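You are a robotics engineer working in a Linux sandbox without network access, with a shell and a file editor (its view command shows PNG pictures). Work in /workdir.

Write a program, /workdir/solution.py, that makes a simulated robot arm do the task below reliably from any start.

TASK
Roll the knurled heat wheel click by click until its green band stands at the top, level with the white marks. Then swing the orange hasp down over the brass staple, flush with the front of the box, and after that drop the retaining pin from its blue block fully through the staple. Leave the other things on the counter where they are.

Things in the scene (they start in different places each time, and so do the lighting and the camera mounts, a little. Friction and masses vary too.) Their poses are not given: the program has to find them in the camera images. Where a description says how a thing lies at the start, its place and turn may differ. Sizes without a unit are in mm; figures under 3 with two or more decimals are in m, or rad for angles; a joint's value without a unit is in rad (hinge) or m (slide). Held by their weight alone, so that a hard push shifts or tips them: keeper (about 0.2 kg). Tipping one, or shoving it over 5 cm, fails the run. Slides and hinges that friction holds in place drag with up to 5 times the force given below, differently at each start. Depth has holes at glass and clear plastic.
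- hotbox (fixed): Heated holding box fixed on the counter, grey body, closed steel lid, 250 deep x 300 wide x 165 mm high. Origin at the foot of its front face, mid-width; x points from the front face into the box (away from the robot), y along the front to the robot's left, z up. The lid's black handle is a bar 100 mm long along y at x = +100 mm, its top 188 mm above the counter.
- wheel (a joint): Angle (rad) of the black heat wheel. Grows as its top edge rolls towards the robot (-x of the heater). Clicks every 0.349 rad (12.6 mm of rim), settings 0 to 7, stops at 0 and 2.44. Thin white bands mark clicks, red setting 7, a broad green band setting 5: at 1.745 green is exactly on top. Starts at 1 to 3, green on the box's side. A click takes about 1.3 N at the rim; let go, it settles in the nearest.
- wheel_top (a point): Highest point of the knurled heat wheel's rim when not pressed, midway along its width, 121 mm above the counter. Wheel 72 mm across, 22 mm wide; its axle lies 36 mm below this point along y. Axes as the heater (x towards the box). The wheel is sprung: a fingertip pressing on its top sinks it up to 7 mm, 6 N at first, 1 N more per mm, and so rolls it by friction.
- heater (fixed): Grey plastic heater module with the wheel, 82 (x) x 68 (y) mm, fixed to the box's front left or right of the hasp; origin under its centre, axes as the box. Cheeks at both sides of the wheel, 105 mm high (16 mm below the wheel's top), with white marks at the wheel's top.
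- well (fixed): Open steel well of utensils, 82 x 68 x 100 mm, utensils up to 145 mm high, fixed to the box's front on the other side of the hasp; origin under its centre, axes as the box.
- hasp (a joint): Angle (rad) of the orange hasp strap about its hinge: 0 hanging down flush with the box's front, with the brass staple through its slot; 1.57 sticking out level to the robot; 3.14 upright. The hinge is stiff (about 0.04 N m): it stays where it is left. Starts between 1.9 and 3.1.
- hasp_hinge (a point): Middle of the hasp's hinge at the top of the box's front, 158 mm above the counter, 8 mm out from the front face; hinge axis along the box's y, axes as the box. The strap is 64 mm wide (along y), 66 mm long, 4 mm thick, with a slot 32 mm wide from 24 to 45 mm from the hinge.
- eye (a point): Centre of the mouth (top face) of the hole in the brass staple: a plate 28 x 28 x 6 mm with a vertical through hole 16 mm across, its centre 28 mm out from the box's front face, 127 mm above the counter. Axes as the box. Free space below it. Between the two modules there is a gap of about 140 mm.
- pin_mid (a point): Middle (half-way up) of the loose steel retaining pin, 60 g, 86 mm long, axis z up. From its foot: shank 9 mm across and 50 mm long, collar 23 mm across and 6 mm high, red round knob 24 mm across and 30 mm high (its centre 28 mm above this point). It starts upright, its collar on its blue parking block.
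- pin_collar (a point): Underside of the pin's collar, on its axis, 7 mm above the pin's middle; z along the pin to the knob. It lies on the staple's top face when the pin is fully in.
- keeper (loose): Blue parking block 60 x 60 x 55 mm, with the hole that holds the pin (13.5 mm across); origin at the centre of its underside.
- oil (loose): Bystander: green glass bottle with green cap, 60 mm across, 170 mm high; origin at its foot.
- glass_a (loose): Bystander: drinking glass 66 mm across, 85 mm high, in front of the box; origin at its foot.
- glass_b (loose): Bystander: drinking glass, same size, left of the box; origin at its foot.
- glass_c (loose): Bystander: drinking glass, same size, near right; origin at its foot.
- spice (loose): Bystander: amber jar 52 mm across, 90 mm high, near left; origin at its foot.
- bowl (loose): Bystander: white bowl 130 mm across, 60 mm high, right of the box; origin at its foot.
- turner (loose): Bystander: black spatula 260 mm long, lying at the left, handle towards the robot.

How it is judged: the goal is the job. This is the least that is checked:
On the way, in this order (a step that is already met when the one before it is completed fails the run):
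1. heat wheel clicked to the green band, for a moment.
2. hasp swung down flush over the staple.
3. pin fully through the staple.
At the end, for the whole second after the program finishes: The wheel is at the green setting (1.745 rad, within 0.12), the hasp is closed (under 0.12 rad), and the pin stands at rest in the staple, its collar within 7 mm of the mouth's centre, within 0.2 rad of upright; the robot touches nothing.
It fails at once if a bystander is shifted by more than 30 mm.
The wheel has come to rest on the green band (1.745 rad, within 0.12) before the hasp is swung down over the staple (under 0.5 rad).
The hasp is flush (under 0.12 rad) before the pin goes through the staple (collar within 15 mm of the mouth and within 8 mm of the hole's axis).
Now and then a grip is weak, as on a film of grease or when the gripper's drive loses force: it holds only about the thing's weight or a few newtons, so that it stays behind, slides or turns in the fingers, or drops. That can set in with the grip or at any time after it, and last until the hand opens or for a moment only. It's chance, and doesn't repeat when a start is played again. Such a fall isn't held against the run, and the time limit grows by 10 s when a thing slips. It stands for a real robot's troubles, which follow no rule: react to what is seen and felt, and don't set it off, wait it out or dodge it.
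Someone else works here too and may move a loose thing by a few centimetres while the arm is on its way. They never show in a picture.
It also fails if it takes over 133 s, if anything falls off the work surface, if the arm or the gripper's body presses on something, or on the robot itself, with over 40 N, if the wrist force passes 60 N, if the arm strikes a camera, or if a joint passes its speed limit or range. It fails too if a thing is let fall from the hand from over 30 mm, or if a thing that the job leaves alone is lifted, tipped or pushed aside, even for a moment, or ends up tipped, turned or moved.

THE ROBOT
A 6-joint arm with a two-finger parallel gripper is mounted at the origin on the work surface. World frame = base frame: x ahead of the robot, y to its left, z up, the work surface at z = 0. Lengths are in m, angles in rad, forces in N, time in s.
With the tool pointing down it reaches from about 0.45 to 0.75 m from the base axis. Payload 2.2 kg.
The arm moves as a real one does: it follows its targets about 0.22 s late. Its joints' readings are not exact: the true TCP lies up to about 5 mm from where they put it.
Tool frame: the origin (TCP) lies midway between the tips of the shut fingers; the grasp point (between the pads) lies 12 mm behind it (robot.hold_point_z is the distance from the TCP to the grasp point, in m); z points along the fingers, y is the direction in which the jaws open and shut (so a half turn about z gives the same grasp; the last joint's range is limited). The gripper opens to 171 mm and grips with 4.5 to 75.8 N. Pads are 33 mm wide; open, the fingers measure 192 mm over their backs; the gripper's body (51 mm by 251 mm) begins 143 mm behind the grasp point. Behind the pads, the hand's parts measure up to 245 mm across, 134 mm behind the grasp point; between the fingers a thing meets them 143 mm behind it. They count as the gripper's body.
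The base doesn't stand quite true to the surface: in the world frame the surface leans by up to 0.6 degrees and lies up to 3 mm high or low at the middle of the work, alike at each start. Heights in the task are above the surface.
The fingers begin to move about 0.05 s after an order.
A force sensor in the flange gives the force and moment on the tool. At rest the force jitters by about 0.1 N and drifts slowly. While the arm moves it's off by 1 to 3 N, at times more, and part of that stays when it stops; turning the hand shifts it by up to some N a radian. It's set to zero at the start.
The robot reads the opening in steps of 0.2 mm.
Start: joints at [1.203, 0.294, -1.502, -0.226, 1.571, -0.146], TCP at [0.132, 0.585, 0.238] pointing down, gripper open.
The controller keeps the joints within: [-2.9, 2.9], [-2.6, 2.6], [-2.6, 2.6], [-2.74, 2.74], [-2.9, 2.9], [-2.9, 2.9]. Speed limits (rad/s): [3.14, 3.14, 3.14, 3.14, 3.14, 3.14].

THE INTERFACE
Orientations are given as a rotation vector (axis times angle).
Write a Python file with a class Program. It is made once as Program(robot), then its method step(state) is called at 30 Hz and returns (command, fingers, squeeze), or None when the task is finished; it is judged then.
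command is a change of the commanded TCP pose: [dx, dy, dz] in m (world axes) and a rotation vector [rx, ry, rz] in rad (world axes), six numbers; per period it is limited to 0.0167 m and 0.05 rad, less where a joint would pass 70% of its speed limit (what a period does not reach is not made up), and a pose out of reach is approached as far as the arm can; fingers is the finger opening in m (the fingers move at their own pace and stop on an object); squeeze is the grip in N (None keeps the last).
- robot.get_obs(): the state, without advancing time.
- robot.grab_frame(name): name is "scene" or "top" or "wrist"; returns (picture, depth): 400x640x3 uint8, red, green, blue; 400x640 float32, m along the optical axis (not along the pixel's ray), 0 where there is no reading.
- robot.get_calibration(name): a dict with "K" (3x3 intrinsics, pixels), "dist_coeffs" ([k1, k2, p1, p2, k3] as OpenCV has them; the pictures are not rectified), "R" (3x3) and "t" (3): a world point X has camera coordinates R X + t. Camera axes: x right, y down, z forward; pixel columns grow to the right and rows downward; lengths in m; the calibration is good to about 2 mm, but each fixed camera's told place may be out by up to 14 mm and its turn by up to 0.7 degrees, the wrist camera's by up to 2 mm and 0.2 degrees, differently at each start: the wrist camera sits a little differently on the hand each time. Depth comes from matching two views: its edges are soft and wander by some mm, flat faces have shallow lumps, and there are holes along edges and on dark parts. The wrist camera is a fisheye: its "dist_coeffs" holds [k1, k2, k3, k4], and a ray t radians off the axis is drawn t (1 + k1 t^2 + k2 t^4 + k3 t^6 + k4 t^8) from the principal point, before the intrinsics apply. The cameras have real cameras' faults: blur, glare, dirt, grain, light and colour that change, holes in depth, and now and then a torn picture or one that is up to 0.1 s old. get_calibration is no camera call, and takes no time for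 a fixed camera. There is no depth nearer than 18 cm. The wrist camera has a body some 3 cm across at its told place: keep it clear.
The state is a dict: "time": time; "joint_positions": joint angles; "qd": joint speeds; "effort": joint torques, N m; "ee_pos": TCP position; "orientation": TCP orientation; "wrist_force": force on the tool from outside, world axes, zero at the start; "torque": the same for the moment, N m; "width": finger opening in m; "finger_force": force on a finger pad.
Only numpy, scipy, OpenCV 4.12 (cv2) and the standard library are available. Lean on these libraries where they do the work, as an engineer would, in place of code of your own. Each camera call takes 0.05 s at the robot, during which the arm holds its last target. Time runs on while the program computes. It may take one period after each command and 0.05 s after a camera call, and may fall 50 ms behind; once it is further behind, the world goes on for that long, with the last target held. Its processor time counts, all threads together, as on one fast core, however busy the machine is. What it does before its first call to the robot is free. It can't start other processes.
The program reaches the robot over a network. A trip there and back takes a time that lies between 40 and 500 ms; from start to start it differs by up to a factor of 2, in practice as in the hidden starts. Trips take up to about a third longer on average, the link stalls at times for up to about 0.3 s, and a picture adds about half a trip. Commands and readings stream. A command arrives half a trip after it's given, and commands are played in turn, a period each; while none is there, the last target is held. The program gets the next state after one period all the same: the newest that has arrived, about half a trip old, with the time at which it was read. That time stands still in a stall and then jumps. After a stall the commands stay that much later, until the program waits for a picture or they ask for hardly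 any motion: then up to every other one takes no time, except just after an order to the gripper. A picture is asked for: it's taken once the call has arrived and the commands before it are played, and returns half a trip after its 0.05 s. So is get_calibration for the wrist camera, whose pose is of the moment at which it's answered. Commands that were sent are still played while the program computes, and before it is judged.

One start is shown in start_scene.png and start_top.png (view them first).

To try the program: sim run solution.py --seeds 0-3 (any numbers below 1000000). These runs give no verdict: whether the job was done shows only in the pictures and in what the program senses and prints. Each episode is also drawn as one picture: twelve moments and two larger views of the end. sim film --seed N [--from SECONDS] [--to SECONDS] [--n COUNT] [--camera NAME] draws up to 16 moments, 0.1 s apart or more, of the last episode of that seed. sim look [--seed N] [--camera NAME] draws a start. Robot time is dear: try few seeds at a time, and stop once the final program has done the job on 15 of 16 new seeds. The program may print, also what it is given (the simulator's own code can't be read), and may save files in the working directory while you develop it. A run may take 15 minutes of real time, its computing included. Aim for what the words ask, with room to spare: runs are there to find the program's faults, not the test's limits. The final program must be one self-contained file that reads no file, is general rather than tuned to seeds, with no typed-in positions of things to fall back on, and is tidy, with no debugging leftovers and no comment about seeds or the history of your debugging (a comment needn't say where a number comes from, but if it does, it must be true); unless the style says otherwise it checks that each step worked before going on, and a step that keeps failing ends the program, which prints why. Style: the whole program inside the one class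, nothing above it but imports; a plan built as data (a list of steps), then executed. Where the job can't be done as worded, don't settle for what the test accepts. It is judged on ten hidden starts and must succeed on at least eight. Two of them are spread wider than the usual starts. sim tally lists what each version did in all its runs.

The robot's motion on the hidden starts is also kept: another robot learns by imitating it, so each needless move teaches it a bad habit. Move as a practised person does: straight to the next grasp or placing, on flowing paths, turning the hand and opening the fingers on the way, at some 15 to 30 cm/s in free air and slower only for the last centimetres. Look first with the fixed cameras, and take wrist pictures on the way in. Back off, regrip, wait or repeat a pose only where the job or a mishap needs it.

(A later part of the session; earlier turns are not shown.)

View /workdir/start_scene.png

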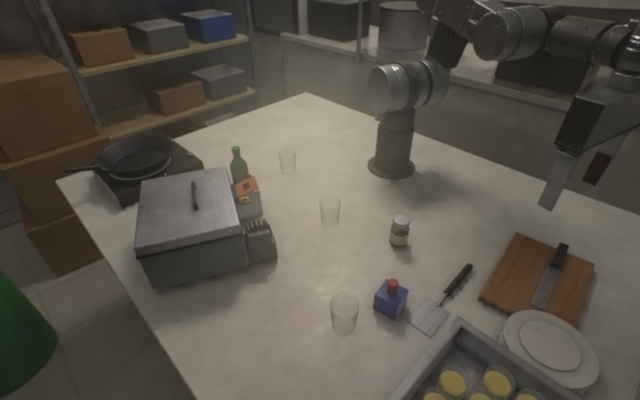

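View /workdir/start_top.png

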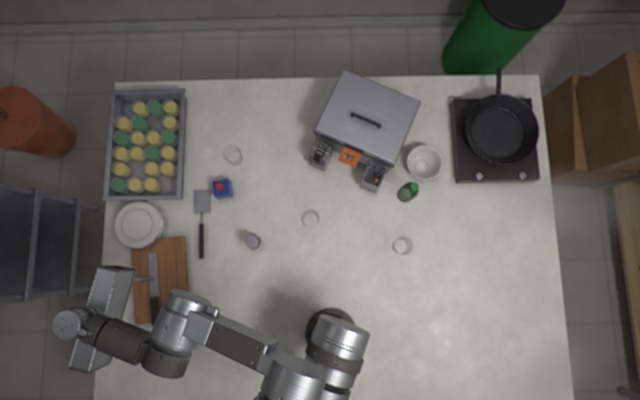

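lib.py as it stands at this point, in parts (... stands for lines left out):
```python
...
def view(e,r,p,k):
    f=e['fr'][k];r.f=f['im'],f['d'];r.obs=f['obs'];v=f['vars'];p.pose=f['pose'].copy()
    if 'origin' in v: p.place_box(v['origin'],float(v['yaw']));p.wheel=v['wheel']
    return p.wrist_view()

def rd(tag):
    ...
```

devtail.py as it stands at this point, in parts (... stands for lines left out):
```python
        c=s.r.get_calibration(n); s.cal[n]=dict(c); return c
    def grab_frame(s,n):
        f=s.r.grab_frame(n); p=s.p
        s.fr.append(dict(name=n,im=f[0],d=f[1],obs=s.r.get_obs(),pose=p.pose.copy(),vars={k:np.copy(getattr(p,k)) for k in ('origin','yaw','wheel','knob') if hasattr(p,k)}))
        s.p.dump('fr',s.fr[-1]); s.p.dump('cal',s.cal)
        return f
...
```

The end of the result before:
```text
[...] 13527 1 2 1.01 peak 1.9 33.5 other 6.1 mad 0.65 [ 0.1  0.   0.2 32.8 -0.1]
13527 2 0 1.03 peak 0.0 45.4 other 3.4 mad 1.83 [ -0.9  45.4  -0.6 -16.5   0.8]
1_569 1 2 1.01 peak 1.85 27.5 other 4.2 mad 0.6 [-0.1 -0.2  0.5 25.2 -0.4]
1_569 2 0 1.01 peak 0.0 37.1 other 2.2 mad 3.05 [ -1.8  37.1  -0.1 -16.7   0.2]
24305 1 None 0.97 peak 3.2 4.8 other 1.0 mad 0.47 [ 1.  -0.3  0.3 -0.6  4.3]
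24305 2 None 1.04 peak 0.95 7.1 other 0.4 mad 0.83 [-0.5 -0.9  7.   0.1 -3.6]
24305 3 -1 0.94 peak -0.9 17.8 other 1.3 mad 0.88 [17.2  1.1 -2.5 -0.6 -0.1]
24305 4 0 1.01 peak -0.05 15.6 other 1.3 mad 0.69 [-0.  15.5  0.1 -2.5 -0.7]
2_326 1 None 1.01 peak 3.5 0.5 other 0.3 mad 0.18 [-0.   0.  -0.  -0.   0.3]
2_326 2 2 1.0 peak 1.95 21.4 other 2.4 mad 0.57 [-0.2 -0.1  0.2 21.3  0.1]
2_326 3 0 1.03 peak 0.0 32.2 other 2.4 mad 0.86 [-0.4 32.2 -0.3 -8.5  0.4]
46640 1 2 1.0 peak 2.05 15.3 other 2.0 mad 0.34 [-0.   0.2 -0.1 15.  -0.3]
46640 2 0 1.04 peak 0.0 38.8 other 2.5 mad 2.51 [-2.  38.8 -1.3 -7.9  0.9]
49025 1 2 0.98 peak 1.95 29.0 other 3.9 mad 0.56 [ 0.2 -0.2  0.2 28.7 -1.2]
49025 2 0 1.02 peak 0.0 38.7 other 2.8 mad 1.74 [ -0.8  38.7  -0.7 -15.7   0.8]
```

```bash
cd /workdir; cp solution.py old1.py; cat > solution.py <<'E'
import cv2
import numpy as np
from scipy import ndimage, optimize, stats
from scipy.spatial.transform import Rotation


class Program:
    """Rolls the heat wheel to green, closes the hasp and pins it.

    A pose is [x, y, z, yaw, tilt, opening]: yaw is the heading of the hand's camera side, and a
    positive tilt leans the fingertips towards that side. Box coordinates have their origin at
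    the foot of the box's front face. Whatever takes time is a generator of commands.
    """

    class Failed(Exception):
        """A step did not work. `resume` names the step to go on with, if not the usual one."""

        def __init__(self, reason, resume=None):
            super().__init__(reason)
            self.resume = resume

    RATE, TRIES = 30, 4
    FAST, MEDIUM, SLOW, TURN = 0.27, 0.15, 0.05, 1.0
    SQUEEZE, TOO_HARD = 14.0, 25.0
    TRAVEL_Z = 0.26

    # The hand and arm. FINGER_EDGE is where depth shows the shut fingers' camera-side edge.
    PAD_HALF, FINGER_EDGE = 0.0165, 0.0155
    REACH, SHOULDER_OFFSET, WRIST_RANGE = (0.40, 0.78), 0.087, 2.8

    # The box, in its own coordinates.
    LID_Z, LID_DEPTH, LID_WIDTH, LID_ROUNDING = 0.165, 0.25, 0.30, 0.001
    WHEEL_TOP, WHEEL_RADIUS, CLICK = np.array([-0.044, 0.104, 0.121]), 0.036, 0.349
    HINGE = np.array([-0.008, 0.0, 0.158])
    EYE = np.array([-0.028, 0.0, 0.127])
    STAPLE_EDGE = np.array([-0.042, 0.0, 0.121])

    # The pin. It is gripped ahead of the pads' middle, which keeps the fingers off the hinge.
    PIN_LENGTH, SHANK, SHANK_RADIUS, HEAD, KNOB_RADIUS = 0.086, 0.05, 0.0045, 0.036, 0.012
    GRIP_DEPTH, GRIP_AHEAD = 0.029, 0.007

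    def __init__(self, robot):
        self.robot = robot
        self.state = robot.get_obs()
        self.hand = Rotation.from_rotvec(self.state["orientation"])
        self.pose = np.r_[self.state["ee_pos"], self.hand.as_euler("ZYX")[0], 0, self.state["width"]]
        self.rest_force, self.hardest = self.state["wrist_force"], 0.0
        self.press, self.overtravel, self.aim = 0.0045, 0.015, 0.0
        self.calibrate()

        # Each step: name, action, the step after it, and the step to go on with if it fails.
        self.plan = [
            ("survey", self.survey, "go to wheel", "survey"),
            ("go to wheel", self.go_to_wheel, "roll wheel", "go to wheel"),
            ("roll wheel", self.roll_wheel, "check wheel", None),
            ("check wheel", self.check_wheel, "close hasp", "check wheel"),
            ("close hasp", self.close_hasp, "check hasp", None),
            ("check hasp", self.check_hasp, "reach for pin", "check hasp"),
            ("reach for pin", self.reach_for_pin, "grasp pin", "look for pin"),
            ("grasp pin", self.grasp_pin, "carry pin", "look for pin"),
            ("carry pin", self.carry_pin, "insert pin", "look for pin"),
            ("insert pin", self.insert_pin, "check pin", "insert pin"),
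            ("check pin", self.check_pin, None, "look for pin"),
            # These run only after a mishap with the pin.
            ("look for pin", self.look_for_pin, None, "search counter"),
            ("search counter", self.search_counter, None, "search counter"),
            ("pick up fallen pin", self.pick_up_fallen_pin, "turn pin upright", "look for pin"),
            ("turn pin upright", self.turn_pin_upright, "insert pin", "look for pin"),
        ]
        self.commands = self.execute()

    def step(self, state):
        self.state = state
        self.hardest = max(self.hardest, np.linalg.norm(self.felt()))
        return next(self.commands, None)

    def execute(self):
        """Runs the plan. An action may return the name of the step that is due next."""
        steps = {name: rest for name, *rest in self.plan}
        self.failures = dict.fromkeys(steps, 0)
        name = self.plan[0][0]
        while name:
            action, after, otherwise = steps[name]
            try:
                name = (yield from action()) or after
            except self.Failed as failure:
                print(f"{self.state['time']:.1f} s, {name}: {failure}")
                self.failures[name] += 1
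                if self.failures[name] >= self.TRIES:
                    print(f"Giving up: '{name}' keeps failing.")
                    return
                name = failure.resume or otherwise
        print("Done: wheel on green, hasp flush, pin seated.")

    def require(self, condition, reason, resume=None):
        if not condition:
            raise self.Failed(reason, resume)

    # ------------------------------------------------------------------ wheel

    def survey(self):
        """Finds the box, the heater's side and the pin's block with the top camera."""
        yield from self.hold(1)
        picture, points = self.top_view()
        self.find_box(points)
        local = self.to_box(points)
        y = self.WHEEL_TOP[1]
        left, right = (np.mean(local[self.inside(local, (-0.06, -0.025), (c - 0.022, c + 0.022)), 2] > 0.085)
                       for c in (y, -y))
        self.require(abs(left - right) > 0.15, "cannot tell the solid heater from the hollow well")
        self.wheel = self.WHEEL_TOP * [1, np.sign(left - right), 1]
        self.block = self.find_block(picture, local)
        standing = self.inside(points, (0.2, 1.0), (-0.55, 0.55), (0.04, 0.195))
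        open_hasp = self.inside(local, (-0.085, -0.005), (-0.045, 0.045))
        self.obstacles = local[standing & ~open_hasp][::3]

    def go_to_wheel(self):
        """Swings over to the wheel, shutting the fingers, and measures the box from close by."""
        view = self.at_box(self.wheel + [-0.015, 0, 0.055])
        if np.linalg.norm(view[:3] - self.pose[:3]) > 0.05:
            above = self.at_box([self.wheel[0] - 0.025, self.wheel[1], self.TRAVEL_Z])
            yield from self.move(*self.swing(self.pose, above), *self.ease(above, view))
        picture, points = yield from self.wrist_view(shut=True)
        self.refine_box(points)
        self.read_wheel(picture, self.to_box(points))
        self.hasp = self.find_hasp(self.to_box(points))

    def roll_wheel(self):
        """Strokes the wheel's top with the shut fingertips, at most two clicks to a stroke."""
        # A green band that is still out of sight is more than two clicks away.
        remaining = 2 if self.clicks is None else self.clicks
        up, down = self.wheel + [0, 0, 0.008], self.wheel - [0, 0, self.press]
        while remaining:
            clicks = int(np.clip(remaining, -2, 2))
            half = np.array([clicks * self.CLICK * self.WHEEL_RADIUS / 2, 0, 0])
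            yield from self.move((self.at_box(up + half), self.MEDIUM), (self.at_box(down + half), self.SLOW))
            yield from self.move((self.at_box(down - half), self.SLOW), until=self.pressing_hard)
            yield from self.move((self.raised(self.pose, up[2] - down[2]), self.MEDIUM))
            remaining -= clicks

    def check_wheel(self):
        """Reads the green band, from a little to one side if the last look did not show it."""
        was_hidden, aside = self.clicks is None, self.failures["check wheel"] % 2
        view = self.at_box(self.wheel + [-0.015, 0.04 * aside * np.sign(self.wheel[1]), 0.05])
        yield from self.move(*self.ease(self.pose, view))
        pressed = self.hardest
        picture, points = yield from self.wrist_view()
        self.refine_box(points)
        self.read_wheel(picture, self.to_box(points))
        self.note("pressed", pressed)
        if pressed > 16:
            self.press -= 0.002
        elif pressed < 5 and not aside:
            self.press += 0.002
        self.require(self.clicks is not None, "the green band is not in sight", "roll wheel" if aside else None)
        if was_hidden and self.clicks:
            return "roll wheel"
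        self.require(self.clicks == 0, f"green is {self.clicks} clicks from the top", "roll wheel")

    # ------------------------------------------------------------------- hasp

    def close_hasp(self):
        """Gets behind the strap and follows it round its hinge, the fingers straddling the staple."""
        arc = [self.hasp_pose(angle) for angle in np.linspace(self.hasp + 0.35, 0.2, 24)]
        entry, here = self.to_box(arc[0][:3]), self.to_box(self.pose[:3])
        if abs(here[1]) > 0.07:
            height = max(entry[2], 0.2) + 0.01
            way_in = self.curve(self.pose, self.at_box([-0.02, here[1], height], opening=0.02),
                                self.at_box([entry[0], 0.75 * here[1], height], opening=0.04))
        elif self.hasp > 0.8:
            way_in = [self.at_box([x, 0, self.TRAVEL_Z], opening=0.04) for x in (here[0], entry[0])]
        else:
            way_in = self.curve(self.pose, self.at_box([here[0], 0, entry[2]], opening=0.04), arc[0])
        yield from self.move(*[(pose, self.MEDIUM) for pose in way_in + arc[:1]], *[(pose, 0.11) for pose in arc],
                             (self.hasp_pose(-self.overtravel), 0.03), until=self.pressing_hard)
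        if not self.pressing_hard():
            yield from self.hold(6)

    def hasp_pose(self, angle):
        """The pose in which the fingertips touch the strap's outer face at this hinge angle."""
        tilt = np.interp(angle, [0.3, 1.5], [0.14, 0])
        along = np.array([-np.sin(angle), 0, -np.cos(angle)])
        normal = np.array([-np.cos(angle), 0, np.sin(angle)])
        stand_off = 0.002 + self.PAD_HALF * abs(normal @ [np.cos(tilt), 0, np.sin(tilt)])
        radius = np.interp(angle, [0.3, 1.3], [0.055, 0.046])
        return self.at_box(self.HINGE + radius * along + stand_off * normal, tilt, 0.04)

    def check_hasp(self):
        """Looks down along the strap on the way out of the gap between the modules."""
        here = self.to_box(self.pose[:3])
        view = self.at_box([-0.11, 0, 0.17], 0.14, 0.07)
        if here[2] > 0.175:
            controls = [self.at_box([x, here[1], self.TRAVEL_Z + 0.04], 0, 0.04) for x in (here[0], -0.13)]
        else:
            controls = [self.at_box([min(here[0], -0.085), 0, here[2]], 0.14, 0.04)]
        yield from self.move(*self.ease(*self.curve(self.pose, *controls, view)))
        self.note("pushed", self.hardest)
        _, points = yield from self.wrist_view()
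        self.refine_box(points)
        self.hasp = self.find_hasp(self.to_box(points))
        if self.hasp < 0.2:
            self.overtravel = 0.015 + 0.02 * self.failures["check hasp"]
        self.require(self.hasp < 0.07, f"the hasp stands at {self.hasp:.2f} rad", "close hasp")

    # -------------------------------------------------------------------- pin

    def reach_for_pin(self):
        """Goes to just above the parked pin and finds it afresh, as it may have been moved."""
        view = self.over_knob(self.block + [0, 0, self.HEAD], 0.04, 0.07)
        yield from self.move(*self.ease(*self.hop(self.pose, view, 0.06, 0.02)))
        picture, points = yield from self.wrist_view()
        self.require(self.find_parked_pin(picture, self.to_box(points)), "the pin is not in its block")

    def over_knob(self, knob, height, opening):
        """The pose for gripping an upright knob, with the fingertips this far above its top."""
        x, y, z = self.from_box(knob)
        yaw = np.clip(self.yaw, np.arctan2(y, x) - 1, np.arctan2(y, x) + 1)
        return np.array([x - self.GRIP_AHEAD * np.cos(yaw), y - self.GRIP_AHEAD * np.sin(yaw), z + height, yaw, 0, opening])

    def grasp_pin(self):
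        yield from self.move((self.over_knob(self.knob, 0.02, 0.06), self.MEDIUM),
                             (self.over_knob(self.knob, -self.GRIP_DEPTH, 0.047), 0.08), until=self.pressing_hard)
        yield from self.close_on_pin()

    def close_on_pin(self):
        self.require(not self.pressing_hard(), "the fingers came down on something")
        yield from self.hold(3)
        yield from self.fingers(0.0, until=lambda: self.state["finger_force"] > 1 or self.state["width"] < 0.015)
        yield from self.hold(2)
        self.require(not self.dropped(), "the fingers missed the knob")

    def carry_pin(self):
        """Draws the pin straight up out of its block and brings it over the staple."""
        start, lifted = self.pose, self.raised(self.pose, 0.1)

        def weak_at_first():
            return self.pose[2] < start[2] + 0.02 and self.state["finger_force"] < 0.4 * self.SQUEEZE

        path = self.hop(lifted, self.over_staple(), 0.035, self.PIN_LENGTH - self.GRIP_DEPTH + 0.02)
        stopped = yield from self.move((self.raised(start, 0.015), 0.08), (lifted, 0.2), *self.ease(*path),
                                       until=lambda: self.dropped() or weak_at_first())
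        self.require(not self.dropped(), "the pin slipped out of the fingers")
        if stopped:
            yield from self.let_go()
            raise self.Failed("the grip is weak", "regrip")

    def over_staple(self):
        return self.at_box(self.EYE + [-self.GRIP_AHEAD, 0, self.PIN_LENGTH - self.GRIP_DEPTH + 0.025])

    def insert_pin(self):
        """Measures the staple and the held pin in one picture, lowers the pin home and lets go."""
        _, points = yield from self.wrist_view()
        self.require(not self.dropped(), "the pin slipped out of the fingers", "look for pin")
        self.refine_box(points)
        self.find_held_pin()
        self.require(self.lean < 0.2, "the pin has turned in the fingers", "turn pin upright")
        lean = self.lean if abs(self.lean) > 0.05 else 0.0
        foot = self.held_top + self.PIN_LENGTH * np.array([np.sin(lean), 0, np.cos(lean)])
        mouth = self.at_box(self.EYE + [self.aim, 0, 0], np.clip(-lean, -0.15, 0.6))
        mouth[:3] -= self.orientation(mouth).apply(foot)

        stopped = yield from self.move((self.raised(mouth, 0.018), 0.08), (self.raised(mouth, -0.008), 0.04),
                                       (self.raised(mouth, 0.002 - self.SHANK), 0.06),
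                                       until=lambda: self.felt()[2] > 5 or self.dropped())
        self.note("inserted", stopped, self.hardest)
        if stopped and not self.dropped() and self.state["ee_pos"][2] > mouth[2] - self.SHANK / 2:
            yield from self.move((self.raised(mouth, 0.025), self.MEDIUM))
            self.aim = -0.003 if self.aim > 0 else 0.003
            raise self.Failed("the pin's foot missed the hole")
        yield from self.hold(0 if stopped else 4)
        yield from self.let_go()

    def check_pin(self):
        view = self.at_box(self.EYE + [-0.05, 0, 0.085], opening=0.06)
        yield from self.move(*self.ease(*self.curve(self.pose, self.raised(self.pose, 0.05), view)))
        _, points = yield from self.wrist_view()
        self.refine_box(points)
        self.require(self.is_seated(self.to_box(points)), "the pin is not seated in the staple")

    # ---------------------------------------------------------------- mishaps

    def look_for_pin(self):
        """Looks round from where the hand is, and says which step suits the place where the pin is."""
        if self.state["width"] > 0.015:
            yield from self.let_go()
        view = np.r_[self.pose[:2], max(self.pose[2], 0.16), self.pose[3], 0, 0.07]
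        if self.to_box(view[:3])[0] > -0.07:
            view[2] = max(view[2], 0.2)
        yield from self.move(*self.ease(self.pose, view))
        picture, points = yield from self.wrist_view()
        local = self.to_box(points)
        if self.is_seated(local):
            return "check pin"
        if self.find_parked_pin(picture, local):
            return "grasp pin" if np.linalg.norm(self.from_box(self.knob)[:2] - self.pose[:2]) < 0.06 else "reach for pin"
        self.knob = self.find_fallen_knob(picture, local)
        return "pick up fallen pin"

    def search_counter(self):
        """Swings the arm out of the top camera's way and looks over the whole counter."""
        heading = np.pi / 2 * (1 if self.failures["search counter"] % 2 == 0 else -1) * 0.7
        aside = np.array([0.55 * np.cos(heading), 0.55 * np.sin(heading), self.TRAVEL_Z, heading, 0, 0.07])
        above = np.r_[self.pose[:2], self.TRAVEL_Z, self.pose[3:]]
        yield from self.move((above, self.FAST), *self.swing(above, aside))
        yield from self.hold(6)
        picture, points = self.top_view()
        local = self.to_box(points + [0, 0, self.origin[2]])
        self.block = self.find_block(picture, local)
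        if self.inside(local - self.block, (-0.02, 0.02), (-0.02, 0.02), (0.02, 0.045)).sum() > 10:
            return "reach for pin"
        self.knob = self.find_fallen_knob(picture, local)
        return "pick up fallen pin"

    def pick_up_fallen_pin(self):
        """Grips the lying pin's knob from above, with the foot on the camera's side."""
        knob = self.from_box(self.knob)
        self.require(self.REACH[0] < np.hypot(*knob[:2]) < self.REACH[1], "the fallen pin is out of reach")
        view = self.over_knob(self.knob, 0.17 - self.knob[2], 0.06)
        yield from self.move(*self.ease(*self.hop(self.pose, view, 0.06, 0.02)))
        picture, points = yield from self.wrist_view()
        local = self.to_box(points)
        self.knob = self.find_fallen_knob(picture, local)
        knob, counter, heading = self.find_fallen_axis(local)

        knob = self.from_box(knob)
        bearing = np.arctan2(knob[1], knob[0]) - np.arcsin(self.SHOULDER_OFFSET / np.hypot(*knob[:2]))
        turn = (heading + self.yaw - bearing + np.pi) % (2 * np.pi) - np.pi
        grip = np.r_[knob[:2], self.origin[2] + counter + 0.003,
                     bearing + np.clip(turn, -self.WRIST_RANGE, self.WRIST_RANGE), 0, 0.05]
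        self.require(self.has_room(grip), "there is no room for the hand over the fallen pin")
        yield from self.move((np.r_[grip[:2], self.pose[2] - 0.01, grip[3:]], self.MEDIUM),
                             (self.raised(grip, 0.03), self.MEDIUM), (grip, 0.04), until=self.pressing_hard)
        yield from self.close_on_pin()
        self.lean, self.held_top = np.pi / 2, np.array([-0.015, 0, grip[2] - knob[2]])

    def has_room(self, pose):
        """Whether the fingers and the hand's body are clear of what stands on the counter."""
        x, y, z = np.abs(self.orientation(pose).inv().apply(self.from_box(self.obstacles) - pose[:3])).T
        return not np.any((x < 0.02) & (y < 0.038) | (x < 0.03) & (y < 0.13) & (z > 0.142))

    def turn_pin_upright(self):
        """Hooks the shank under the staple and swings the hand up round it, so that the pin turns in the fingers."""
        pivot = self.held_top + 0.015 * np.array([np.sin(self.lean), 0, np.cos(self.lean)])

        def pose_for(lean, lever=0.046):
            along, across = np.array([np.sin(lean), 0, -np.cos(lean)]), np.array([np.cos(lean), 0, np.sin(lean)])
            return self.at_box(self.STAPLE_EDGE - lever * along - self.SHANK_RADIUS * across - pivot * [1, 0, -1])

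        first = self.lean + 0.2
        outside = pose_for(first, 0.09)
        lifted = np.r_[self.pose[:2], max(self.pose[2], 0.11), self.pose[3:]]
        before = np.r_[outside[:2], max(outside[2], 0.17), outside[3:]]
        arc = [(pose_for(lean), 0.06) for lean in np.linspace(first, -0.05, 16)]
        away = self.at_box(self.to_box(self.over_staple()[:3]) + [-0.035, 0, 0.015])
        yield from self.move((lifted, self.MEDIUM), *[(pose, 0.2) for pose in self.hop(lifted, before, 0.08, 0.03)],
                             (outside, 0.08), until=self.dropped)
        for legs in (arc, self.ease(*self.curve(arc[-1][0], away, away, self.over_staple()))):
            yield from self.move(*legs, until=self.dropped)
        self.require(not self.dropped(), "the pin slipped out of the fingers")

    # ----------------------------------------------------------------- motion

    def from_box(self, points):
        return self.origin + points @ self.axes.T

    def to_box(self, points):
        return (points - self.origin) @ self.axes

    def at_box(self, point, tilt=0.0, opening=0.0):
        return np.r_[self.from_box(point), self.yaw, tilt, opening]

    @staticmethod
    def raised(pose, height):
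        return pose + [0, 0, height, 0, 0, 0]

    @staticmethod
    def orientation(pose):
        return Rotation.from_euler("ZYX", [pose[3], -pose[4], np.pi])

    @staticmethod
    def curve(*controls):
        """Poses along the Bezier curve with these control poses."""
        order = len(controls) - 1
        weights = stats.binom.pmf(np.arange(order + 1), order, np.linspace(0, 1, 25)[:, None])
        return list(weights @ np.array(controls))

    def hop(self, start, end, radius, clearance):
        """Poses along the lowest arch from start to end that clears what stands on the counter."""
        ends = self.to_box(np.array([start[:3], end[:3]]))
        between = np.all(np.linalg.norm(self.obstacles[:, None, :2] - ends[:, :2], axis=2) > radius + 0.01, axis=1)
        obstacles = self.obstacles[between & (self.obstacles[:, 2] > ends[:, 2].min() - clearance)]
        middle = np.array([start + (end - start) * share for share in (0.15, 0.85)])
        for rise in np.arange(0, 0.15, 0.015):
            middle[:, 2] = max(start[2], end[2]) + rise
            path = np.array(self.curve(start, *middle, end))
            gap = self.to_box(path[:, None, :3]) - obstacles
            if not np.any((np.hypot(gap[..., 0], gap[..., 1]) < radius) & (gap[..., 2] < clearance)):
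                break
        return list(path)

    def swing(self, start, end):
        """Legs of a wide move that goes round the robot's base."""
        polar = np.linspace(*[np.r_[np.hypot(*p[:2]), np.arctan2(p[1], p[0]), p[2:]] for p in (start, end)], 20)
        return [(np.r_[r * np.cos(a), r * np.sin(a), rest], self.FAST) for r, a, *rest in polar[1:]]

    def ease(self, *poses):
        """Legs along these poses, fast at first and slower over the last centimetres."""
        poses = np.array(poses if len(poses) > 2 else np.linspace(*poses, 12))
        lengths = np.linalg.norm(np.diff(poses[:, :3], axis=0), axis=1)
        to_go = np.cumsum(lengths[::-1])[::-1] - lengths / 2
        return list(zip(poses[1:], np.minimum(self.FAST, self.SLOW + 4 * to_go)))

    def move(self, *legs, until=None):
        """Streams a smoothed path through (pose, speed) legs; True if `until` cut it short."""
        poses = np.array([self.pose] + [pose for pose, _ in legs])
        change = np.diff(poses, axis=0)
        seconds = np.maximum(np.linalg.norm(change[:, :3], axis=1) / [speed for _, speed in legs],
                             np.linalg.norm(change[:, 3:5], axis=1) / self.TURN)
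        times = np.r_[0, np.cumsum(seconds + 1e-6)]
        window = np.hanning(13 if times[-1] > 0.8 else 9)[1:-1]
        pad = len(window) // 2
        ticks = np.arange(1 - pad, np.ceil(times[-1] * self.RATE) + pad + 1) / self.RATE
        path = np.column_stack([np.interp(ticks, times, column) for column in poses.T])
        for pose in ndimage.convolve1d(path, window / window.sum(), axis=0, mode="nearest"):
            if until and until():
                return True
            yield self.command(pose)
        return False

    def command(self, pose):
        hand = self.orientation(pose)
        change = np.r_[pose[:3] - self.pose[:3], (hand * self.hand.inv()).as_rotvec()]
        self.pose, self.hand = np.array(pose), hand
        return change, max(pose[5], 0.0), self.SQUEEZE

    def hold(self, periods):
        for _ in range(periods):
            yield self.command(self.pose)

    def fingers(self, opening, until):
        """Orders the fingers to an opening and waits, for two seconds at most, until they are far enough."""
        for _ in range(2 * self.RATE):
            yield self.command(np.r_[self.pose[:5], opening])
            if until():
                return

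    def let_go(self):
        yield from self.fingers(0.05, until=lambda: self.state["width"] > 2 * self.KNOB_RADIUS + 0.004)

    def felt(self):
        """The force on the hand, over what the sensor read at the last wrist picture."""
        return self.state["wrist_force"] - self.rest_force

    def pressing_hard(self):
        """Only the vertical force counts once the hand has turned, as turning shifts the sideways reading."""
        turned = abs(self.pose[3] - self.rest_yaw) > 0.3
        return (abs(self.felt()[2]) if turned else np.linalg.norm(self.felt())) > self.TOO_HARD

    def dropped(self):
        return self.state["width"] < 0.015

    # ---------------------------------------------------------------- cameras

    def calibrate(self):
        """Works out each pixel's ray, and where the wrist camera sits on the hand."""
        self.top, self.wrist = (self.robot.get_calibration(name) for name in ("top", "wrist"))
        state = self.robot.get_obs()
        self.wrist["t"] = self.wrist["t"] + self.wrist["R"] @ state["ee_pos"]
        self.wrist["R"] = self.wrist["R"] @ Rotation.from_rotvec(state["orientation"]).as_matrix()
        # The lenses are smooth, so every fourth pixel is undistorted and the rest are interpolated.
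        pixels = np.float32(np.dstack(np.meshgrid(np.arange(1.5, 640, 4), np.arange(1.5, 400, 4)))).reshape(-1, 1, 2)
        for camera, undistort in ((self.top, cv2.undistortPoints), (self.wrist, cv2.fisheye.undistortPoints)):
            flat = undistort(pixels, camera["K"], camera["dist_coeffs"]).reshape(100, 160, 2)
            camera["rays"] = np.dstack([cv2.resize(flat, (640, 400)), np.ones((400, 640))])

    def grab(self, name, camera):
        """A picture, and each pixel's point in the frame that the camera is fixed to (NaN without depth)."""
        picture, depth = self.robot.grab_frame(name)
        self.state = self.robot.get_obs()
        depth = np.where(depth > 0, depth, np.nan)
        return np.float32(picture), (camera["rays"] * depth[..., None] - camera["t"]) @ camera["R"]

    def top_view(self):
        """The top camera's picture and points, with heights taken from the counter."""
        picture, points = self.grab("top", self.top)
        counter = points[self.inside(points, (0.25, 0.85), (-0.45, 0.45), (-0.04, 0.04))]
        self.require(len(counter) > 5000, "the counter is not in sight")
        plane = self.fit_plane(counter[::10], (0.015, 0.008, 0.005))
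        points[..., 2] -= points[..., :2] @ plane[:2] + plane[2]
        return picture, points

    def wrist_view(self, shut=False):
        """Lets the arm catch up, then gives the wrist camera's picture and its world points off the fingers."""
        yield from self.hold(7)
        picture, self.in_hand = self.grab("wrist", self.wrist)
        if shut:
            self.centre_camera_on_fingers()
        self.rest_force, self.rest_yaw, self.hardest = self.state["wrist_force"], self.pose[3], 0.0
        self.view_position = self.state["ee_pos"]
        self.view_axes = Rotation.from_rotvec(self.state["orientation"]).as_matrix()
        # The target is only known as a sum of changes, so it is reset when the arm rests elsewhere.
        if np.linalg.norm(self.view_position - self.pose[:3]) > 0.003:
            self.pose[:3] = self.view_position
        points = self.in_hand @ self.view_axes.T + self.view_position
        points[self.inside(self.in_hand, (-0.03, 0.03), (-0.06, 0.06), (-0.2, 0.012))] = np.nan
        return picture, points

    def centre_camera_on_fingers(self):
        """Takes out the error in the camera's told place, using the near edge of the shut fingers."""
        edge = self.in_hand[self.inside(self.in_hand, (0.008, 0.025), (-0.02, 0.02), (-0.06, -0.008))]
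        self.require(len(edge) > 200, "the fingers are not in sight")
        error = np.median(edge, axis=0) * [1, 1, 0] - [self.FINGER_EDGE, 0, 0]
        self.note("fingers", error)
        self.in_hand -= error
        self.wrist["t"] = self.wrist["t"] + self.wrist["R"] @ error

    def colours_at(self, picture, local):
        """The last wrist picture's colours at a grid of points given in box coordinates."""
        in_hand = (self.from_box(local).reshape(-1, 1, 3) - self.view_position) @ self.view_axes
        pixels, _ = cv2.fisheye.projectPoints(in_hand, cv2.Rodrigues(self.wrist["R"])[0], self.wrist["t"],
                                              self.wrist["K"], self.wrist["dist_coeffs"])
        return cv2.remap(picture, np.float32(pixels).reshape(*local.shape[:2], 2), None, cv2.INTER_LINEAR)

    # ------------------------------------------------------------- perception

    @staticmethod
    def inside(points, *ranges):
        return np.all([(points[..., i] > low) & (points[..., i] < high) for i, (low, high) in enumerate(ranges)], axis=0)

    @staticmethod
    def fit_plane(points, tolerances):
        """Coefficients of z = a x + b y + c, outliers dropped at each tolerance in turn."""
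        design = np.c_[points[:, :2], np.ones(len(points))]
        plane = np.array([0, 0, np.median(points[:, 2])])
        for tolerance in tolerances:
            keep = np.abs(design @ plane - points[:, 2]) < tolerance
            plane = np.linalg.lstsq(design[keep], points[keep, 2], rcond=None)[0]
        return plane

    @staticmethod
    def solid(mask, size):
        """The mask without its parts that are thinner than `size` pixels; small holes do not count."""
        filled = cv2.morphologyEx(np.uint8(mask), cv2.MORPH_CLOSE, np.ones((3, 3)))
        return mask & (cv2.morphologyEx(filled, cv2.MORPH_OPEN, np.ones((size, size))) > 0)

    @staticmethod
    def largest_blob(mask):
        labels, count = ndimage.label(mask)
        return labels == 1 + np.argmax(np.bincount(labels.ravel())[1:]) if count else mask

    def place_box(self, origin, yaw):
        self.origin, self.yaw = origin, yaw
        self.axes = Rotation.from_euler("z", yaw).as_matrix()

    def find_box(self, points):
        """The box's pose from its lid's outline, rounded off so that a level hasp does not count."""
        lid = self.inside(points, (0.3, 1.2), (-0.55, 0.55), (self.LID_Z - 0.012, self.LID_Z + 0.012))
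        filled = ndimage.binary_fill_holes(cv2.morphologyEx(np.uint8(lid), cv2.MORPH_CLOSE, np.ones((3, 3))))
        disc = cv2.getStructuringElement(cv2.MORPH_ELLIPSE, (37, 37))
        lid &= self.largest_blob(cv2.morphologyEx(np.uint8(filled), cv2.MORPH_OPEN, disc) > 0)
        self.require(lid.sum() > 2000, "the box is not in sight")
        centre, size, angle = cv2.minAreaRect(np.float32(points[lid][:, :2]))
        self.require(np.allclose(sorted(size), [self.LID_DEPTH, self.LID_WIDTH], atol=0.025),
                     "the lid's outline has the wrong size")
        yaw = np.radians((angle + 90 * (size[0] > size[1]) + 90) % 180 - 90)
        front = np.array(centre) - self.LID_DEPTH / 2 * np.array([np.cos(yaw), np.sin(yaw)])
        self.place_box(np.r_[front, 0], yaw)

    def refine_box(self, points):
        """Corrects the box's pose from the lid's front and side edges in a wrist view."""
        local = self.to_box(points)
        middle = local[self.inside(local, (0.035, 0.17), (-0.11, 0.11), (0.145, 0.185))]
        self.require(len(middle) > 3000, "the lid is not in sight")
        plane = self.fit_plane(middle[::5], (0.006, 0.003))
        level = np.abs(local[..., :2] @ plane[:2] + plane[2] - local[..., 2]) < 0.003
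        lid = local[self.largest_blob(self.solid(level & self.inside(local, (-0.05, 0.17), (-0.2, 0.2)), 7))]

        def edge(along, out, end, places):
            """Slope and offset of the line through the lid's outermost points at these places."""
            ends = np.array([(place, end(out[strip])) for place in places
                             if (strip := np.abs(along - place) < 0.005).any()])
            self.require(len(ends) > 0.6 * len(places), "the lid's edges are not in sight")
            return stats.siegelslopes(ends[:, 1], ends[:, 0])

        places = np.arange(0.035, 0.14, 0.01)
        left, right = (np.polyval(edge(lid[:, 0], lid[:, 1], end, places), places.mean()) for end in (np.max, np.min))
        self.require(abs(left - right - self.LID_WIDTH) < 0.015, "the lid has the wrong width")
        centre = (left + right) / 2
        beside_hinge = np.outer([-1, 1], np.arange(0.06, 0.135, 0.01)).ravel()
        slope, front = edge(lid[:, 1] - centre, lid[:, 0], np.min, beside_hinge)
        shift = np.array([front - self.LID_ROUNDING, centre + (places.mean() - front) * slope, 0])
        shift[2] = shift[:2] @ plane[:2] + plane[2] - self.LID_Z
        self.note("box", shift, slope, left - right)
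        self.place_box(self.from_box(shift), self.yaw - np.arctan(slope))

    def read_wheel(self, picture, local):
        """Measures the wheel's top, and how many clicks the green band lies behind it (None if hidden)."""
        x, y, z = self.wheel
        rim = local[self.inside(local, (x - 0.03, x + 0.03), (y - 0.025, y + 0.025), (z - 0.011, z + 0.006))]
        self.require(len(rim) > 100, "the wheel is not in sight")
        y = np.percentile(rim[:, 1], [5, 95]).mean()
        section = rim[np.abs(rim[:, 1] - y) < 0.007][:, ::2]
        fit = optimize.least_squares(lambda axle: np.linalg.norm(section - axle, axis=1) - self.WHEEL_RADIUS,
                                     [x, z - self.WHEEL_RADIUS], loss="soft_l1", f_scale=0.001)
        self.require(np.median(np.abs(fit.fun)) < 0.0015, "the wheel's rim is unclear")
        self.wheel = np.array([fit.x[0], y, fit.x[1] + self.WHEEL_RADIUS])

        # Green is what a band has over the black and white round it; red, two clicks on, has less.
        places = np.arange(-1.3, 3.4, 0.05)
        angle, across = np.meshgrid(places * self.CLICK, np.linspace(-0.007, 0.007, 11))
        rim = np.dstack([self.WHEEL_RADIUS * np.sin(angle), across, self.WHEEL_RADIUS * (np.cos(angle) - 1)])
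        colour = self.colours_at(picture, self.wheel + rim).mean(axis=0)
        grey = colour[:, ::2].mean(axis=1)
        excess = ndimage.uniform_filter1d(colour[:, 1] - np.polyval(stats.siegelslopes(colour[:, 1], grey), grey), 9)
        clicks = np.arange(-2, 4)
        score = np.interp(clicks, places, excess, 0, 0) - np.interp(clicks + 2, places, excess, 0, 0)
        self.clicks = clicks[score.argmax()] if score.max() > max(2.5, 2.5 * np.sort(score)[-2]) else None
        self.note("wheel", self.wheel, score, self.clicks)

    def find_hasp(self, local):
        """The hinge angle, from the strap's two rails beside its slot."""
        x, y, z = (local - self.HINGE)[self.inside(local - self.HINGE, (-0.07, 0.008), (-0.03, 0.03))].T
        radius = np.hypot(x, z)
        rails = (np.abs(y) > 0.019) & (radius > 0.035) & (radius < 0.063)
        self.require(rails.sum() > 8, "the hasp is not in sight")
        angles = (np.arctan2(-x, -z) + 1) % (2 * np.pi) - 1 - 0.002 / radius
        self.note("hasp", rails.sum(), np.percentile(angles[rails], [10, 50, 90]))
        return np.median(angles[rails])

    def find_block(self, picture, local):
        """The middle of the block's top: the bluest thing of its height and size."""
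        labels, _ = ndimage.label(self.solid(self.inside(local, (-0.6, 0.35), (-0.7, 0.7), (0.04, 0.07)), 3))
        found = []
        for label, window in enumerate(ndimage.find_objects(labels), 1):
            pixels = labels[window] == label
            if pixels.sum() > 60:
                points, (red, _, blue) = local[window][pixels], picture[window][pixels].mean(axis=0)
                top = np.percentile(points[:, 2], 70)
                centre, size, _ = cv2.minAreaRect(np.float32(points[np.abs(points[:, 2] - top) < 0.007, :2]))
                found.append(((blue - red) / (blue + red + 20) - 2 * np.abs(np.array(size) - 0.06).sum(), *centre, top))
        self.note("block", np.array(sorted(found)[::-1][:2]).ravel())
        self.require(found and max(found)[0] > 0, "the blue block is not in sight")
        return np.array(max(found)[1:])

    def find_knob(self, local, seat, radius):
        """The middle of the knob's top face if the pin stands on this seat, else None."""
        offset = local - seat - [0, 0, self.HEAD]
        face = local[self.largest_blob((np.hypot(offset[..., 0], offset[..., 1]) < radius) & (np.abs(offset[..., 2]) < 0.005))]
        if len(face) < 30 or np.ptp(face[:, :2], axis=0).min() < 0.016:
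            return None
        height = np.median(face[:, 2])
        face = face[np.abs(face[:, 2] - height) < 0.003]
        self.note("knob", len(face), np.percentile(face[:, :2], [5, 95], axis=0).mean(axis=0) - seat[:2], height - seat[2])
        return np.r_[np.percentile(face[:, :2], [5, 95], axis=0).mean(axis=0), height]

    def find_parked_pin(self, picture, local):
        """Whether a wrist view shows the pin in its block; notes where both are."""
        try:
            self.block = self.find_block(picture, local)
        except self.Failed:
            return False
        self.knob = self.find_knob(local, self.block, 0.028)
        return self.knob is not None

    def is_seated(self, local):
        return self.find_knob(local, self.EYE, 0.0145) is not None

    def find_held_pin(self):
        """The held knob's top in the hand's frame, and the pin's lean to the camera's side."""
        knob = self.in_hand[self.inside(self.in_hand, (-0.035, 0.045), (-0.008, 0.008), (-0.055, 0.012))]
        self.require(len(knob) > 100, "the pin is not in sight")
        plane = self.fit_plane(knob[knob[:, 2] < np.percentile(knob[:, 2], 70)], (0.004, 0.002, 0.0015))
        for _ in range(3):
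            face = knob[np.abs(knob[:, :2] @ plane[:2] + plane[2] - knob[:, 2]) < 0.0015]
            self.require(len(face) > 60, "the knob's top is unclear")
            x = np.percentile(face[:, 0], [3, 97]).mean()
            plane = self.fit_plane(face[np.abs(face[:, 0] - x) < 0.008], (np.inf,))
        self.lean, self.held_top = -np.arctan(plane[0]), np.array([x, 0, plane[0] * x + plane[2]])
        self.note("lean", self.held_top, self.lean, len(face))

    def find_fallen_knob(self, picture, local):
        """The middle of the red knob where it lies on the counter."""
        red, green, blue = np.moveaxis(picture, -1, 0)
        is_red = (red > 1.3 * green + 5) & (green - blue < 0.25 * (red - blue))
        knob = local[self.largest_blob(is_red & self.inside(local, (-0.6, 0.35), (-0.7, 0.7), (0.006, 0.04)))]
        self.require(len(knob) > 15, "the pin is not in sight")
        top = np.percentile(knob[:, 2], 90)
        upper = knob[knob[:, 2] > top - 0.008]
        return np.r_[cv2.minAreaRect(np.float32(upper[:, :2]))[0], top - self.KNOB_RADIUS]

    def find_fallen_axis(self, local):
        """The lying knob's middle, the counter's height there, and the heading of the pin's foot."""
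        offset = local - self.knob
        distance = np.hypot(offset[..., 0], offset[..., 1])
        counter = np.median(local[(distance < 0.08) & (offset[..., 2] < -0.004), 2])
        self.require(self.knob[2] - counter < 0.02, "the pin does not lie flat on the counter")
        pin = self.largest_blob((distance < 0.08) & self.inside(local[..., 2:], (counter + 0.005, counter + 0.03)))
        shank = offset[pin & (distance > 0.03)]
        self.require(len(shank) > 25, "the pin's shank is not in sight")
        bearings = np.arctan2(shank[:, 1], shank[:, 0])
        agree = np.cos(bearings[:, None] - bearings[::3]) > np.cos(0.2)
        heading = stats.circmean(bearings[agree[:, agree.sum(axis=0).argmax()]])
        self.note("fallen", self.knob, counter, heading, len(shank))
        return self.knob, counter, heading

    def note(self, *items):
        pass
E
cat > e4.py <<'E'
from ed import *
s=open('solution.py').read()
s=sub(s,"""            yield from self.let_go()
            raise self.Failed("the grip is weak", "regrip")""","""            yield from self.let_go()
            raise self.Failed("the grip is weak", "grasp pin")""")
s=sub(s,"""        yield from self.move((self.over_knob(self.knob, 0.02, 0.06), self.MEDIUM),
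                             (self.over_knob(self.knob, -self.GRIP_DEPTH, 0.047), 0.08), until=self.pressing_hard)
""","""        above, grip = self.over_knob(self.knob, 0.02, 0.06), self.over_knob(self.knob, -self.GRIP_DEPTH, 0.047)
        legs = [(above, self.MEDIUM)] if self.pose[2] > self.from_box(self.knob)[2] else []
        yield from self.move(*legs, (grip, 0.08), until=self.pressing_hard)
""")
s=sub(s,"knob, counter, heading = self.find_fallen_axis(local)\n\n        knob = self.from_box(knob)","counter, heading = self.find_fallen_axis(local)\n\n        knob = self.from_box(self.knob)")
s=sub(s,"return self.knob, counter, heading","return counter, heading")
s=sub(s,"The lying knob's middle, the counter's height there, and the heading of the pin's foot.","The counter's height under the lying pin, and the heading of the pin's foot.")
open('solution.py','w').write(s)
l=open('lib.py').read()
l=sub(l,"    return p.wrist_view()","    g=p.wrist_view(shut=k==1)\n    try:\n        while 1: next(g)\n    except StopIteration as x: return x.value")
open('lib.py','w').write(l)
E
python3 e4.py; sed -i "s/for k in ('origin','yaw','wheel','knob') if hasattr(p,k)/for k in ('origin','yaw','wheel','knob','block') if getattr(p,k,None) is not None/" devtail.py
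cat > v.py <<'E'
from lib import *
import os,old1
for i in range(6):
    d=pickle.load(open(f'data/cap{i}.pkl','rb'));r,p=mk(d['top'][2]);r.f=d['top'][:2];list(p.survey())
for n in sorted(os.listdir('runs')):
  e,r,p=load(n.split('_')[0]);print(n)
  r.f=e['fr'][0]['im'],e['fr'][0]['d'];list(p.survey())
  for k in range(1,len(e['fr'])):
    f=e['fr'][k];w=f['obs']['width']
    if f['name']!='wrist':continue
    pic,pts=view(e,r,p,k)
    if w<.005 and k<5 and f['pose'][4]==0: p.refine_box(pts);p.read_wheel(pic,p.to_box(pts))
    elif abs(f['pose'][4]-.14)<.02: p.refine_box(pts);p.find_hasp(p.to_box(pts))
    elif .02<w<.03: p.refine_box(pts);p.find_held_pin();old1.Program.find_eye(p,pts)
    elif .05<w<.065: p.refine_box(pts);print(p.is_seated(p.to_box(pts)))
    else: print(p.find_parked_pin(pic,p.to_box(pts)),p.is_seated(p.to_box(pts)))
E
python3 v.py
```

```text
   block [ 0.2374 -0.3227 -0.4053  0.059  -0.1708 -0.0325 -0.35    0.0512]
   block [ 0.2573 -0.1749  0.2603  0.0552 -0.0486 -0.0688 -0.1111  0.0626]
   block [ 0.2239 -0.0634 -0.3992  0.0561 -0.1304  0.3299 -0.5173  0.0619]
   block [ 0.2245  0.125  -0.4258  0.0566 -0.1624  0.3125 -0.2634  0.052 ]
   block [ 0.1813 -0.1649  0.2593  0.0561 -0.0787  0.2673 -0.402   0.0516]
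   block [ 0.1012 -0.1854 -0.1338  0.057  -0.1474 -0.0699  0.1105  0.0644]
0_73744.pkl
   block [ 0.2599 -0.1674  0.267   0.0568 -0.0502 -0.072  -0.102   0.0641]
   fingers [-0.0008 -0.0002 -0.    ]
   box [ 0.0198 -0.0231  0.003 ] 0.0044 0.2923
   wheel [-0.0434 -0.1042  0.1211] [  0.5778  -0.0231 -10.7641  -0.099   10.1863  -0.0862] 2
   box [ 0.0029 -0.0014  0.0016] -0.0 0.2929
   wheel [-0.0444 -0.1034  0.1214] [-26.9764  -1.5346  36.7178  -1.8241  -9.7414   0.8699] 0
   box [0.0019 0.0007 0.0005] -0.0049 0.2921
   hasp 69 [0.0557 0.0637 0.0746]
   block [ 0.141  -0.1726  0.2686  0.0574 -0.1095 -0.0323  0.0832  0.0625]
   knob 334 [0.0008 0.0004] 0.0354
True False
   box [ 0.0036 -0.     -0.0012] -0.0042 0.292
   lean [ 0.0088  0.     -0.0295] -0.0071 409
   eye 197 [ 0.0004  0.0002 -0.0002]
   box [0.005  0.0004 0.0008] -0.0057 0.2924
   lean [ 0.0087  0.     -0.0295] -0.0033 407
   eye 100 [ 0.0016  0.0001 -0.    ]
   box [0.0027 0.0006 0.0006] -0.0044 0.2917
   knob 315 [ 0.0005 -0.0004] 0.0357
True
13527_.pk
   block [ 0.1738 -0.3063  0.3128  0.0548 -0.1257 -0.0673  0.1082  0.0635]
   fingers [-0.0004  0.0011 -0.    ]
   box [0.0072 0.0083 0.0032] 0.0126 0.2936
   wheel [-0.0436  0.1039  0.1211] [  0.0155  -0.0659 -32.7058   0.3672  32.6903  -0.2362] 2
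   box [ 0.0001 -0.0004  0.0022] -0.0032 0.2944
   wheel [-0.0444  0.1042  0.1211] [-45.4033  -0.2664  61.7994  -1.9583 -16.3961   1.16  ] 0
   box [-0.0026 -0.0011 -0.0022] 0.0011 0.2931
   hasp 70 [-0.0211 -0.0124  0.0019]
   block [ 0.1977 -0.318   0.3078  0.0579 -0.126  -0.0344  0.1125  0.0653]
   knob 341 [ 0.0007 -0.0001] 0.0355
True False
   block [ 0.1932 -0.318   0.3065  0.0579 -0.1644  0.0598  0.6577  0.0618]
   knob 238 [-0.0001 -0.0002] 0.0354
True False
   block [ 0.2033 -0.3178  0.3066  0.0573 -0.1097 -0.0371  0.111   0.0648]
   knob 335 [-0.0004  0.0002] 0.0355
True False
   box [ 0.0017 -0.0012 -0.0001] 0.0047 0.2927
   lean [ 0.0075  0.     -0.0303] -0.0113 422
   eye 221 [-0.0006 -0.0005 -0.0004]
   box [-0.0002 -0.0004  0.0004] -0.0 0.2936
   knob 308 [ 0.0008 -0.0012] 0.0357
True
1_56965.pkl
   block [ 0.099  -0.1804 -0.1472  0.0562 -0.1398 -0.0715  0.1005  0.0628]
   fingers [ 0.0003  0.0011 -0.    ]
   box [ 0.015  -0.0056  0.0004] -0.0219 0.2931
   wheel [-0.043   0.1033  0.1211] [  0.2881  -0.5624 -25.1982   1.0128  24.9101  -0.5917] 2
   box [-0.0006  0.0004  0.0028] -0.0009 0.2923
   wheel [-0.0441  0.1038  0.1213] [-37.0424  -1.7038  53.8096  -0.2305 -16.7672   0.1644] 0
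   box [ 0.0014  0.0029 -0.0021] 0.058 0.2934
   hasp 58 [-0.0059 -0.0002  0.0095]
   block [ 0.1969 -0.1915 -0.1463  0.0527 -0.1099 -0.1067  0.6813  0.0449]
   knob 318 [0.0012 0.001 ] 0.0355
True False
   box [0.0012 0.0005 0.0002] -0.0034 0.2932
   lean [ 0.008   0.     -0.0293] -0.0143 407
   eye 217 [-0.0007 -0.0004 -0.0005]
24305_.pk
   block [ 0.2145 -0.1864 -0.2973  0.0567 -0.1559 -0.0207 -0.3951  0.0519]
   fingers [ 0.      0.0018 -0.    ]
   box [0.0139 0.0006 0.0048] -0.0005 0.2927
   wheel [-0.0433  0.1031  0.1214] [ 0.4425  0.567   0.1337 -4.3398 -0.5762  4.5637] 3
   box [ 0.0007 -0.0011  0.0022] -0.0049 0.2928
   wheel [-0.0434  0.1043  0.1215] [ 0.8954 -7.5851 -0.9875 10.4985  0.0921 -3.4987] 1
   box [-0.0007  0.0003  0.0001] 0.0021 0.2922
   wheel [-0.0439  0.1034  0.1215] [-0.8529 19.7558  1.487  -2.6773 -0.6341 -0.0199] -1
   box [ 0.0001 -0.     -0.0003] 0.0018 0.2926
   wheel [-0.0438  0.1037  0.1216] [-15.3762  -0.1398  17.9749   1.0991  -2.5988  -0.9666] 0
   box [-0.0031 -0.0015 -0.0017] 0.0005 0.2926
   hasp 64 [-0.0181 -0.0083  0.0072]
   block [ 0.1057 -0.2008 -0.2976  0.0517 -0.113  -0.2504  0.6565  0.0479]
   knob 299 [ 0.0015 -0.0008] 0.0353
True False
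   box [0.0018 0.0012 0.0002] 0.0003 0.2925
   lean [ 0.0085  0.     -0.0298] -0.023 418
   eye 209 [ 0.0003 -0.0005 -0.0004]
   box [ 0.     -0.0006  0.0004] -0.0052 0.2923
   knob 301 [0.0016 0.0015] 0.0358
True
2_32632.pkl
   block [ 0.2365  0.1275 -0.4262  0.0565 -0.1443  0.3238 -0.2827  0.0512]
   fingers [-0.0013  0.0017 -0.    ]
   box [-0.0028 -0.0132  0.0002] -0.006 0.2931
Traceback (most recent call last):
  File "/workdir/v.py", line 12, in <module>
    if w<.005 and k<5 and f['pose'][4]==0: p.refine_box(pts);p.read_wheel(pic,p.to_box(pts))
                                                             ~~~~~~~~~~~~^^^^^^^^^^^^^^^^^^^
  File "/workdir/solution.py", line 619, in read_wheel
    self.note("wheel", self.wheel, score, self.clicks)
    ~~~~~~~~~^^^^^^^^^^^^^^^^^^^^^^^^^^^^^^^^^^^^^^^^^
  File "/workdir/lib.py", line 33, in note
    def note(s,*a): print('  ',*[np.round(x,4) if not isinstance(x,str) else x for x in a])
                                 ~~~~~~~~^^^^^
TypeError: unsupported operand type(s) for *: 'NoneType' and 'float'
```

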